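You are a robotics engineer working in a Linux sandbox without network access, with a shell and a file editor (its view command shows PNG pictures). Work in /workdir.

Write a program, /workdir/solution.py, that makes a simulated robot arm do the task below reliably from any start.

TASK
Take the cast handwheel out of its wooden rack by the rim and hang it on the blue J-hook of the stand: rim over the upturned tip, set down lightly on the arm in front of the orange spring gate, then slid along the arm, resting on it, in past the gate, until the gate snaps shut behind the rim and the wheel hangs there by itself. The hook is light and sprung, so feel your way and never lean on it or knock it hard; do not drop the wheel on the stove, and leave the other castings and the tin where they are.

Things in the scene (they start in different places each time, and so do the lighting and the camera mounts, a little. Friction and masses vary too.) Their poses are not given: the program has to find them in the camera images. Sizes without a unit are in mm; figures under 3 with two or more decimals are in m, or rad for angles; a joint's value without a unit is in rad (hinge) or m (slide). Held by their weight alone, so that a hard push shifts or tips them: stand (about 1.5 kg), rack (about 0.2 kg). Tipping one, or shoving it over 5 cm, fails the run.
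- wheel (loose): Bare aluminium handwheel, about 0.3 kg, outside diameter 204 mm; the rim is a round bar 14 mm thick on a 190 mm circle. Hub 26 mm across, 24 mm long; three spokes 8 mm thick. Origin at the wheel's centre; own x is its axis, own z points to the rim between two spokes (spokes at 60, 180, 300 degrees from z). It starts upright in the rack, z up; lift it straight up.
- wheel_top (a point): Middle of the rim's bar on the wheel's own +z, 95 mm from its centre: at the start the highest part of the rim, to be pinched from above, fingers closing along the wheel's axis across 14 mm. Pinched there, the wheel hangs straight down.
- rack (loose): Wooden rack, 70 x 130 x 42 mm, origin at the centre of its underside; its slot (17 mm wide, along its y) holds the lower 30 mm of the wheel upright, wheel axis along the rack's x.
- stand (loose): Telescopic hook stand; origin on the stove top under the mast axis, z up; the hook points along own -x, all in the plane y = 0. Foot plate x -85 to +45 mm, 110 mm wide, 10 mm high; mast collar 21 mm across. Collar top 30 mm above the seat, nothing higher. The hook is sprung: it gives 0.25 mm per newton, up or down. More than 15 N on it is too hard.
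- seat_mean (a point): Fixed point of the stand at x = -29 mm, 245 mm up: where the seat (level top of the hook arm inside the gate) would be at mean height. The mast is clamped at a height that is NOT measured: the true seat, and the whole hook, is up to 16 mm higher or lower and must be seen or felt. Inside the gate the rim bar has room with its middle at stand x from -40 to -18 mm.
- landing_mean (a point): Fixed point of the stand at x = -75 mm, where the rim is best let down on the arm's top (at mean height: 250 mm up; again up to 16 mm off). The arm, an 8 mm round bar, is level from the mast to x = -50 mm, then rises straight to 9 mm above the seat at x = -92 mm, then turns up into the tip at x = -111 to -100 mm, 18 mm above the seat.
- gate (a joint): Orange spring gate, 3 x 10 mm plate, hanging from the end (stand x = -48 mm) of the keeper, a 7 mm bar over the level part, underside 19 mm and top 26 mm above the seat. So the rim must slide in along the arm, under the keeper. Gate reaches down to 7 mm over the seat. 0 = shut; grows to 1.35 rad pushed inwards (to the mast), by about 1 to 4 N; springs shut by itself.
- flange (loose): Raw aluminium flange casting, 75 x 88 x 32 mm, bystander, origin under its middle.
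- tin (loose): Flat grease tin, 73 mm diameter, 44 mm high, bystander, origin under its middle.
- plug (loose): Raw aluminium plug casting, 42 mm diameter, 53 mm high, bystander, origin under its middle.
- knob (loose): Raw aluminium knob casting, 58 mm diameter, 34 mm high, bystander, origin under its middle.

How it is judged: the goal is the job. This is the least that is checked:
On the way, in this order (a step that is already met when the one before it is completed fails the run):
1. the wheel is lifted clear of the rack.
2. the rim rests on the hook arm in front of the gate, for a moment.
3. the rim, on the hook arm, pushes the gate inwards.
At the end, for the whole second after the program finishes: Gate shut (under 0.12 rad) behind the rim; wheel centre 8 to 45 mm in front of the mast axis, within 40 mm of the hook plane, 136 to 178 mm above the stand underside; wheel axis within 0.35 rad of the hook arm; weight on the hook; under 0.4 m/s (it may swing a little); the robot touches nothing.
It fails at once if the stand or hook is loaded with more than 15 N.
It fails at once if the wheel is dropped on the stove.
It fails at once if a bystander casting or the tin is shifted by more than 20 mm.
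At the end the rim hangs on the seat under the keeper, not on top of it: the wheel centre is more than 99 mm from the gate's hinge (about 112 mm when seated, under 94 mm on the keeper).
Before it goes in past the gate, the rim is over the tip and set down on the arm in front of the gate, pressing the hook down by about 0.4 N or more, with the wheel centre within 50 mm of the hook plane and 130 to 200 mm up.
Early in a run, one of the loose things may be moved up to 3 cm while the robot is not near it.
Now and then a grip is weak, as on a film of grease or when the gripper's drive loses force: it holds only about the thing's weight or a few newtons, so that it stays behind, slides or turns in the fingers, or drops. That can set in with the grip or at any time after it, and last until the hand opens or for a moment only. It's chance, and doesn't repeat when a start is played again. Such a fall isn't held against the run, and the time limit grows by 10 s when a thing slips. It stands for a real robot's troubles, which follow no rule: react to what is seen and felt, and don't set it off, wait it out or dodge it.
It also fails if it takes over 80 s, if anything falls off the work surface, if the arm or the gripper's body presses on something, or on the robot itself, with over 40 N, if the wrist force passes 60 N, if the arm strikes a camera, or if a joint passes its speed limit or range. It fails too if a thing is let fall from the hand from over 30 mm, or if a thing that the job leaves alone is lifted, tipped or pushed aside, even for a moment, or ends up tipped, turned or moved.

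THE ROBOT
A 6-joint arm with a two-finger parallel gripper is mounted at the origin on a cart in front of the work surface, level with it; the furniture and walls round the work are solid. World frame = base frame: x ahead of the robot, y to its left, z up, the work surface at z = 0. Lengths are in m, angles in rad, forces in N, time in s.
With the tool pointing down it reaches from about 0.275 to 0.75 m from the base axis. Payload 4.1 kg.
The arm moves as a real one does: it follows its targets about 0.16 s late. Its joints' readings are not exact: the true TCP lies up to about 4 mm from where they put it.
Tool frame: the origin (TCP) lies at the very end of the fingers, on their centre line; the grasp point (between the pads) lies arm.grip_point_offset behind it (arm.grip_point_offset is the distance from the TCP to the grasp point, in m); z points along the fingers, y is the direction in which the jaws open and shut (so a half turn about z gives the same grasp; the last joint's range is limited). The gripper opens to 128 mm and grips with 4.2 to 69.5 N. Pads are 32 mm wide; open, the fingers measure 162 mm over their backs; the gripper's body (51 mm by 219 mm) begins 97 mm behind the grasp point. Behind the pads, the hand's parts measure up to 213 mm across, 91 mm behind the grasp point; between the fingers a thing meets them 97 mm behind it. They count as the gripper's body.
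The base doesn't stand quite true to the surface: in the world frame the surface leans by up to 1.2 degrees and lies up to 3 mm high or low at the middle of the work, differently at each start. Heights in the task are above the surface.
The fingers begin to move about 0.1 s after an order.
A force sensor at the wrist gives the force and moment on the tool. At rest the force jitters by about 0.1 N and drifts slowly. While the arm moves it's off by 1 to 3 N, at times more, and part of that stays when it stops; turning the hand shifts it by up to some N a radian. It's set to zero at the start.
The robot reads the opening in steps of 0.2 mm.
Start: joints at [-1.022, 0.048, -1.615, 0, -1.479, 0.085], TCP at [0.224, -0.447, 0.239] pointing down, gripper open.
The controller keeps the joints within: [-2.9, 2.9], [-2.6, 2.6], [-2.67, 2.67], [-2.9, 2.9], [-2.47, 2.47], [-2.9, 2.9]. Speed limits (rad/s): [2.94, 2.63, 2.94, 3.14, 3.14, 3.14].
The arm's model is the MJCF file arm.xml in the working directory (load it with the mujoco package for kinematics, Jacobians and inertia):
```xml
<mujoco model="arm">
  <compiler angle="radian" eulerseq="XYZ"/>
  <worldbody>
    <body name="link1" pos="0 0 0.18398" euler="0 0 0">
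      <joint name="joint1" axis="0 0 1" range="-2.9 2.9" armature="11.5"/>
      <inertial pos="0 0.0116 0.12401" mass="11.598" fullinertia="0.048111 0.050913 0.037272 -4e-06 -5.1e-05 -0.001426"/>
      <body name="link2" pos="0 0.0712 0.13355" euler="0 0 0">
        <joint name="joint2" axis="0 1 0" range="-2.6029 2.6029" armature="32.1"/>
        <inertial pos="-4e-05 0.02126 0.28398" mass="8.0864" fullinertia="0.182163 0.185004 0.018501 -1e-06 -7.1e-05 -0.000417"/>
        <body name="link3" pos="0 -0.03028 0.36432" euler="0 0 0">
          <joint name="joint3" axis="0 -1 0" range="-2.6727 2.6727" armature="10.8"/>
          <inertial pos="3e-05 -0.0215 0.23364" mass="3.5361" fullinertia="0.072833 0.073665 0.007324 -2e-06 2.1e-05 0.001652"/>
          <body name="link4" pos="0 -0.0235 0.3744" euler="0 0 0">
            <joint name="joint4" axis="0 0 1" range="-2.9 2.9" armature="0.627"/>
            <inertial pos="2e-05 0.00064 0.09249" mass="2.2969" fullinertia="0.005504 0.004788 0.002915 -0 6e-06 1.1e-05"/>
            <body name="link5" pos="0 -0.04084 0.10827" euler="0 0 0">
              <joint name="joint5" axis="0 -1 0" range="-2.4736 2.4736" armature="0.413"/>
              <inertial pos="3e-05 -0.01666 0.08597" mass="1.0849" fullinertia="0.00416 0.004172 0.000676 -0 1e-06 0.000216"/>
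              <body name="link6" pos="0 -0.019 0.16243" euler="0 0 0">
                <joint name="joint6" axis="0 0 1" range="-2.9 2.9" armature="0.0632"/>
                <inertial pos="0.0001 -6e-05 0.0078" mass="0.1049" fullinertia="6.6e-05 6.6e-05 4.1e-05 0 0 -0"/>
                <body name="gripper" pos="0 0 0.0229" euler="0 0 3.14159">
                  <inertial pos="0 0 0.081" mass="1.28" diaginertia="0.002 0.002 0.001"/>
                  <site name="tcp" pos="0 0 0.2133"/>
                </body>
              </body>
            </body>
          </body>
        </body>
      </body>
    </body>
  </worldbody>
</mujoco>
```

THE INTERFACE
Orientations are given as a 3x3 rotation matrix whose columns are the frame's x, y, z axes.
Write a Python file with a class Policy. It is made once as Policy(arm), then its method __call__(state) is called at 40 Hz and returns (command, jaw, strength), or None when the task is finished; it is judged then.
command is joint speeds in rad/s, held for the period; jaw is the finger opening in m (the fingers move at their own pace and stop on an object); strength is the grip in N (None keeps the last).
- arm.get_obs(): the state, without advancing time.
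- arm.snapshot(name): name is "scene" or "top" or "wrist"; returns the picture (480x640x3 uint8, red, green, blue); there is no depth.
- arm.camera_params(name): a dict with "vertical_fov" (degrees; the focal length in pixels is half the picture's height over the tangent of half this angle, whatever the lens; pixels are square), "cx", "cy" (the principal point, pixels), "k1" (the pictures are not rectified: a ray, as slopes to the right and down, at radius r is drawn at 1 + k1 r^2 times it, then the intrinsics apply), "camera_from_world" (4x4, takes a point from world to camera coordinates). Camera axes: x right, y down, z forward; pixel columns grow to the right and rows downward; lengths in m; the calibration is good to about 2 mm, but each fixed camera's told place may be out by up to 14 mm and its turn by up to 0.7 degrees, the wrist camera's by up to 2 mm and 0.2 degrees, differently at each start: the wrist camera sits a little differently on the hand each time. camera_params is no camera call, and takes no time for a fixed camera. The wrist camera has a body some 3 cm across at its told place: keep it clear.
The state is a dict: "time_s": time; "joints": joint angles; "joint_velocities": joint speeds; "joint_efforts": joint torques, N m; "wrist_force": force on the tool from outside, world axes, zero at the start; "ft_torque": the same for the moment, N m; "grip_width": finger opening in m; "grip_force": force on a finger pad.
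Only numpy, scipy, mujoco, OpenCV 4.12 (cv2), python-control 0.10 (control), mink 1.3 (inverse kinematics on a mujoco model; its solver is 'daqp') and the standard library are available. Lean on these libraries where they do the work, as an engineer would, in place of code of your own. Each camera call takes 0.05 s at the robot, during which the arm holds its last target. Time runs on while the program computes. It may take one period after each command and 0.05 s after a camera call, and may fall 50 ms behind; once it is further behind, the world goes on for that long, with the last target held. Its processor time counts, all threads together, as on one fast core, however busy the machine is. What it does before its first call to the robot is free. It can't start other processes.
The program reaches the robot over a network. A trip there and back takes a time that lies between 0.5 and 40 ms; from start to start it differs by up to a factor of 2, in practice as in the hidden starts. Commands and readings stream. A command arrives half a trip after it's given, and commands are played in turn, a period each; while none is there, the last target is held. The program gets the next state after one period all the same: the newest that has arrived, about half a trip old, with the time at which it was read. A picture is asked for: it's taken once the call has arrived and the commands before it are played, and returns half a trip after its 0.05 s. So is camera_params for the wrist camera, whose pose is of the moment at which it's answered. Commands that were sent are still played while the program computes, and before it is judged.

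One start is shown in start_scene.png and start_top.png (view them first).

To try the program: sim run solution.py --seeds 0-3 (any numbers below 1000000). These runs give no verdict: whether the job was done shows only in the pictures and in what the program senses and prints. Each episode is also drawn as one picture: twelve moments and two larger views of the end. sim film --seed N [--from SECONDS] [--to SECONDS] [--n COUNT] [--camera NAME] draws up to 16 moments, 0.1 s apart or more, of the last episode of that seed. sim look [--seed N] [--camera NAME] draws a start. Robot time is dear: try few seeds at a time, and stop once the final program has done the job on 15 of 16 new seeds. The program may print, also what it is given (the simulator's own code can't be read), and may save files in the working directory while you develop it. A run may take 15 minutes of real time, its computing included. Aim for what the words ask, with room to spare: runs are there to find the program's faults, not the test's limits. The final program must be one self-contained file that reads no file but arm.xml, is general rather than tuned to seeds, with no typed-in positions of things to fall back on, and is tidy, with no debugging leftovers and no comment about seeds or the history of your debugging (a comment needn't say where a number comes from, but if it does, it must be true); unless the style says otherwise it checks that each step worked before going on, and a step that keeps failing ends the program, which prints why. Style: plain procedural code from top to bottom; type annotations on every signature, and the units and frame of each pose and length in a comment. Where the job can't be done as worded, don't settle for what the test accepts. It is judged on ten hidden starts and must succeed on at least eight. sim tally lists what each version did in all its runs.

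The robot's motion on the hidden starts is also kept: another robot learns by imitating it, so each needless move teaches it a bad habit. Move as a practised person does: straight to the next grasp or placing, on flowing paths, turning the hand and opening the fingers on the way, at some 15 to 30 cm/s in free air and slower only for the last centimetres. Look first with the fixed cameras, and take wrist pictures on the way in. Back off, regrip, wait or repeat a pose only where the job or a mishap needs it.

View /workdir/start_scene.png

View /workdir/start_top.png

```bash
cd /workdir; ls -la; sim --help; sim run --help; sim look --help; sim film --help; nproc; python -V
```

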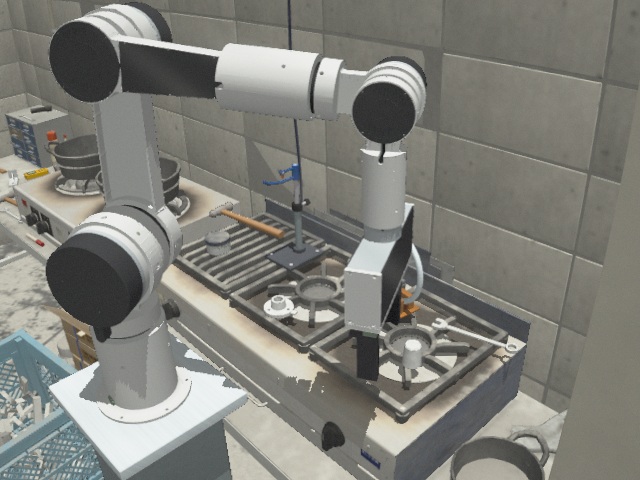

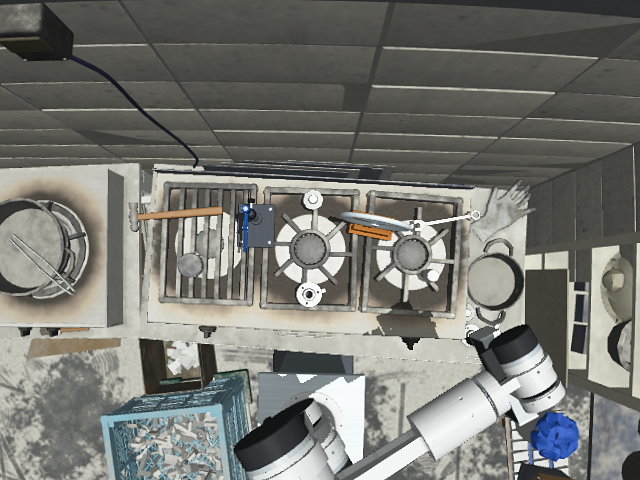

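```text
total 964
drwxr-xr-x  3 agent agent   4096 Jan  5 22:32 .
drwxr-xr-x 23 root  root    4096 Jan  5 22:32 ..
-rw-r--r--  1 agent agent   2093 Jan  1  1970 arm.xml
drwxr-xr-x  2 agent agent   4096 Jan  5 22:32 pics
-rw-r--r--  1 agent agent 510323 Jan  1  1970 start_scene.png
-rw-r--r--  1 agent agent 458736 Jan  1  1970 start_top.png
usage: sim [-h] {run,look,film,tally} ...

positional arguments:
  {run,look,film,tally}

options:
  -h, --help            show this help message and exit
usage: sim run [-h] [--seeds SEEDS] [--film] program

positional arguments:
  program

options:
  -h, --help     show this help message and exit
  --seeds SEEDS
  --film
usage: sim look [-h] [--seed SEED] [--camera CAMERA]

options:
  -h, --help       show this help message and exit
  --seed SEED
  --camera CAMERA
usage: sim film [-h] [--seed SEED] [--from START] [--to STOP] [--n N]
                [--camera CAMERA]

options:
  -h, --help       show this help message and exit
  --seed SEED
  --from START
  --to STOP
  --n N
  --camera CAMERA
4
Python 3.13.15
```

```bash
cd /workdir; for s in 1 2 3 4 5 6; do sim look --seed $s --camera top; done; sim look --seed 1 --camera wrist; sim look --seed 1; ls pics; sim tally
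```

```text
picture: /workdir/pics/look_1.png
picture: /workdir/pics/look_2.png
picture: /workdir/pics/look_3.png
picture: /workdir/pics/look_4.png
picture: /workdir/pics/look_5.png
picture: /workdir/pics/look_6.png
picture: /workdir/pics/look_7.png
picture: /workdir/pics/look_8.png
look_1.png
look_2.png
look_3.png
look_4.png
look_5.png
look_6.png
look_7.png
look_8.png
no runs yet
```

```bash
cd /workdir; python -c "
import cv2,numpy as np
ims=[cv2.imread(f'pics/look_{i}.png') for i in range(1,9)]
print([i.shape for i in ims])
c=[cv2.resize(i[150:350,130:500],None,fx=2.4,fy=2.4,interpolation=cv2.INTER_CUBIC) for i in ims[:6]]
cv2.imwrite('m.png',np.vstack([np.hstack(c[i:i+2]) for i in (0,2,4)]))"
```

View /workdir/m.png

View /workdir/pics/look_7.png

```text
[(480, 640, 3), (480, 640, 3), (480, 640, 3), (480, 640, 3), (480, 640, 3), (480, 640, 3), (480, 640, 3), (480, 640, 3)]
```

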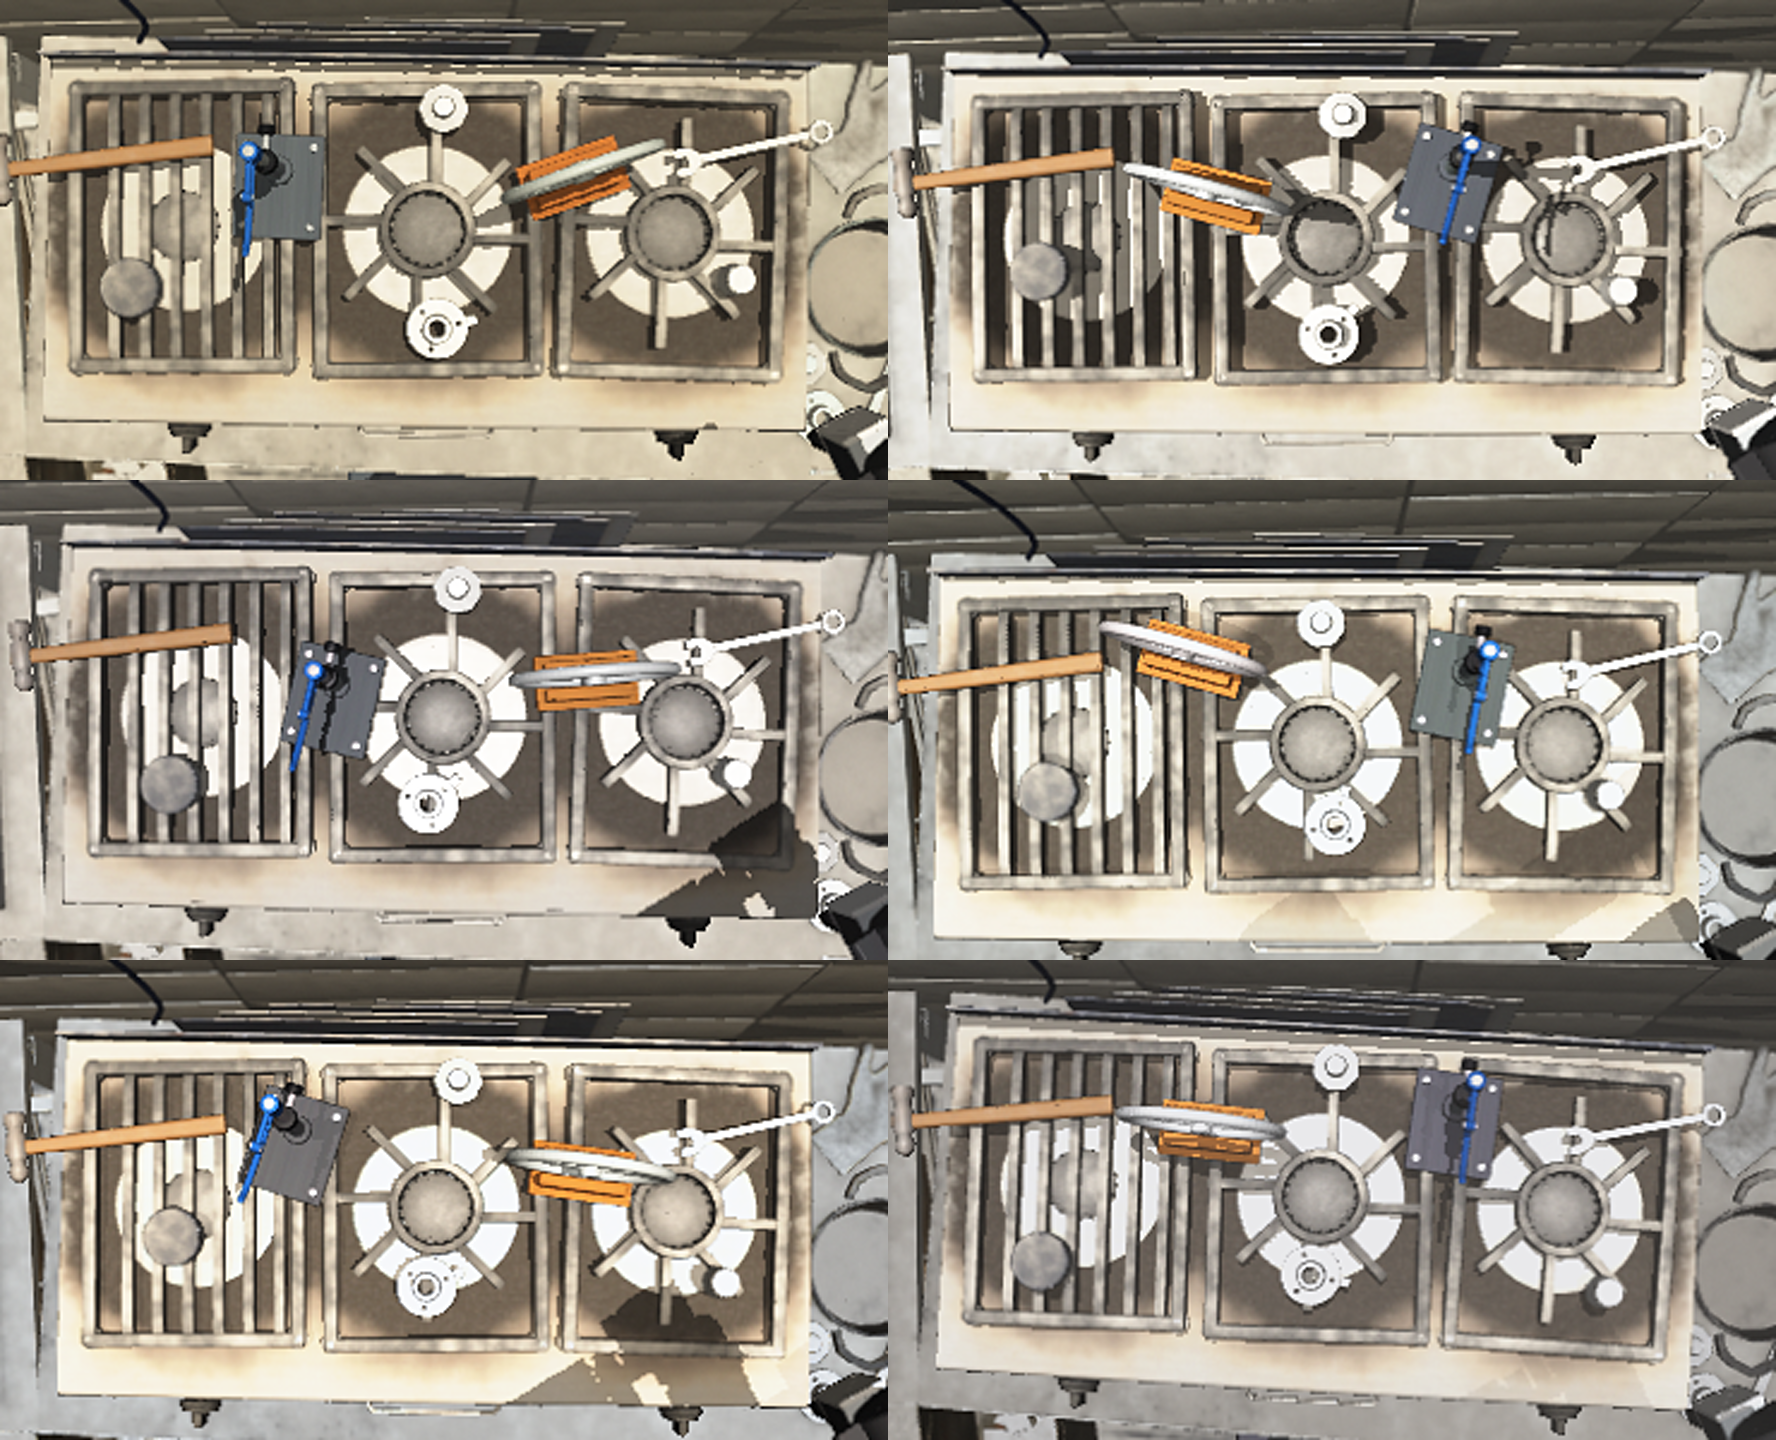

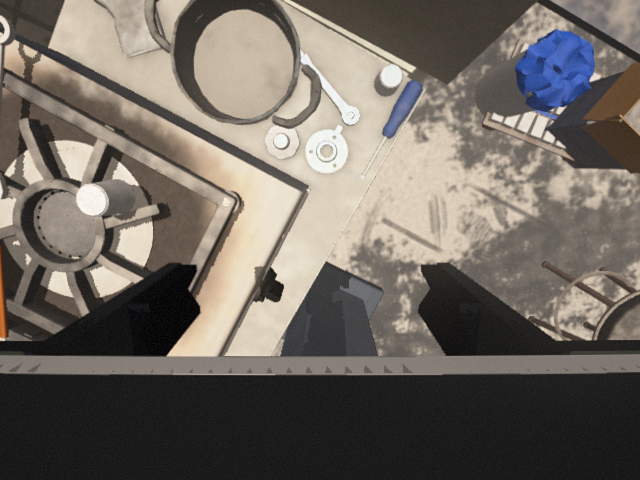

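```bash
cd /workdir; mkdir -p dev data; cat > dev/probe.py <<'E'
import numpy as np, pickle, time
class Policy:
    def __init__(s, arm):
        s.arm=arm; s.n=0
        print([a for a in dir(arm) if not a.startswith('_')], arm.grip_point_offset)
        d={'obs':arm.get_obs()}
        print(d['obs'])
        for c in ('top','scene','wrist'):
            im=arm.snapshot(c); t1=arm.get_obs()['time_s']; p=arm.camera_params(c); t2=arm.get_obs()['time_s']
            d[c]=(im,p); print(c,p,t1,t2)
        pickle.dump(d,open('data/probe.pkl','wb'))
    def __call__(s,st):
        s.n+=1
        print(st['time_s'],st['joints'],st['wrist_force'])
        if s.n>5: return None
        return np.zeros(6),0.128,None
E
sim run dev/probe.py --seeds 1; ls data
```

```text
seed 1: ran (1.6 s)
  peaks (forces smoothed over 0.04 s; joint_speed as a share of its limit): {'wrist_N': 0.03, 'joint_speed': 0.0}
  printed:
    ['IKError', 'camera_params', 'get_obs', 'grip_point_offset', 'snapshot'] 0.0115
    {'time_s': 0.0, 'joints': array([-1.02210671e+00,  4.81903025e-02, -1.61560874e+00,  7.02930922e-05,
           -1.47894878e+00,  8.49018616e-02]), 'joint_velocities': array([-4.21290789e-04,  3.50632327e-04, -2.06416841e-03, -1.50505018e-05,
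            2.65990955e-03,  1.57313124e-03]), 'joint_efforts': array([ 4.42880236e-01, -3.65642563e+01,  3.03127945e+01, -1.32401345e+00,
            7.78463302e-02,  1.57244826e-02]), 'wrist_force': array([0., 0., 0.]), 'ft_torque': array([0.00799187, 0.0053276 , 0.00301142]), 'grip_force': 0.0, 'grip_width': 0.128384}
    top {'vertical_fov': 45.23254324862351, 'cx': 318.28566930797035, 'cy': 244.39112735266724, 'k1': -0.1260677326446933, 'camera_from_world': array([[-1.90309053e-02, -9.99818723e-01,  5.87638576e-04,
             1.19804625e-02],
           [-9.99745867e-01,  1.90224083e-02, -1.20974788e-02,
             5.14648690e-01],
           [ 1.20841075e-02, -8.17715209e-04, -9.99926650e-01,
             1.71419540e+00],
           [ 0.00000000e+00,  0.00000000e+00,  0.00000000e+00,
             1.00000000e+00]])} 0.0583 0.0583
    scene {'vertical_fov': 42.81980195595834, 'cx': 323.15265933042417, 'cy': 231.07306605131126, 'k1': -0.15151806428918735, 'camera_from_world': array([[ 0.72218972, -0.69150664, -0.01614252, -0.40171116],
           [-0.33837323, -0.33284034, -0.88018229,  0.3387475 ],
           [ 0.60327901,  0.6411208 , -0.4743612 ,  1.2292913 ],
           [ 0.        ,  0.        ,  0.        ,  1.        ]])} 0.1083 0.1083
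    wrist {'vertical_fov': 68.64131905983398, 'cx': 320.6061822662225, 'cy': 244.01619558758034, 'k1': -0.0199174041293018, 'camera_from_world': array([[-8.94426835e-01, -4.47214031e-01,  4.96394566e-04,
            -5.18139246e-03],
           [-4.35350984e-01,  8.70953666e-01,  2.27835977e-01,
             4.56181106e-01],
           [-1.02323783e-01,  2.03566506e-01, -9.73699400e-01,
             5.49812416e-01],
           [ 0.00000000e+00,  0.00000000e+00,  0.00000000e+00,
             1.00000000e+00]])} 0.1667 0.1667
    0.1667 [-1.02210871e+00  4.81888883e-02 -1.61560843e+00  7.59148538e-05
     -1.47894764e+00  8.48970173e-02] [-0.01672157  0.08281219 -0.05950786]
    0.1917 [-1.02210891e+00  4.81883524e-02 -1.61560520e+00  7.40906959e-05
     -1.47895083e+00  8.49025522e-02] [ 0.02535804 -0.01103015 -0.05477668]
    0.2167 [-1.02210453e+00  4.81906154e-02 -1.61561457e+00  7.02452885e-05
     -1.47894712e+00  8.48947811e-02] [0.01316115 0.03635749 0.08326508]
    0.2417 [-1.02210672e+00  4.81920366e-02 -1.61561293e+00  7.33691185e-05
     -1.47894449e+00  8.48950552e-02] [3.12147209e-05 4.55658994e-02 2.45974190e-02]
    0.2667 [-1.02210794e+00  4.81871783e-02 -1.61560574e+00  6.96201725e-05
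     -1.47894497e+00  8.49034212e-02] [-0.04187657  0.0301352  -0.02134852]
    0.2917 [-1.02210750e+00  4.81892274e-02 -1.61561181e+00  7.32066407e-05
     -1.47895079e+00  8.49030200e-02] [-0.0157168  -0.06708388 -0.01573046]
seed 1 drawn, picture: /workdir/pics/film_1_1.png
1 run
probe.pkl
```

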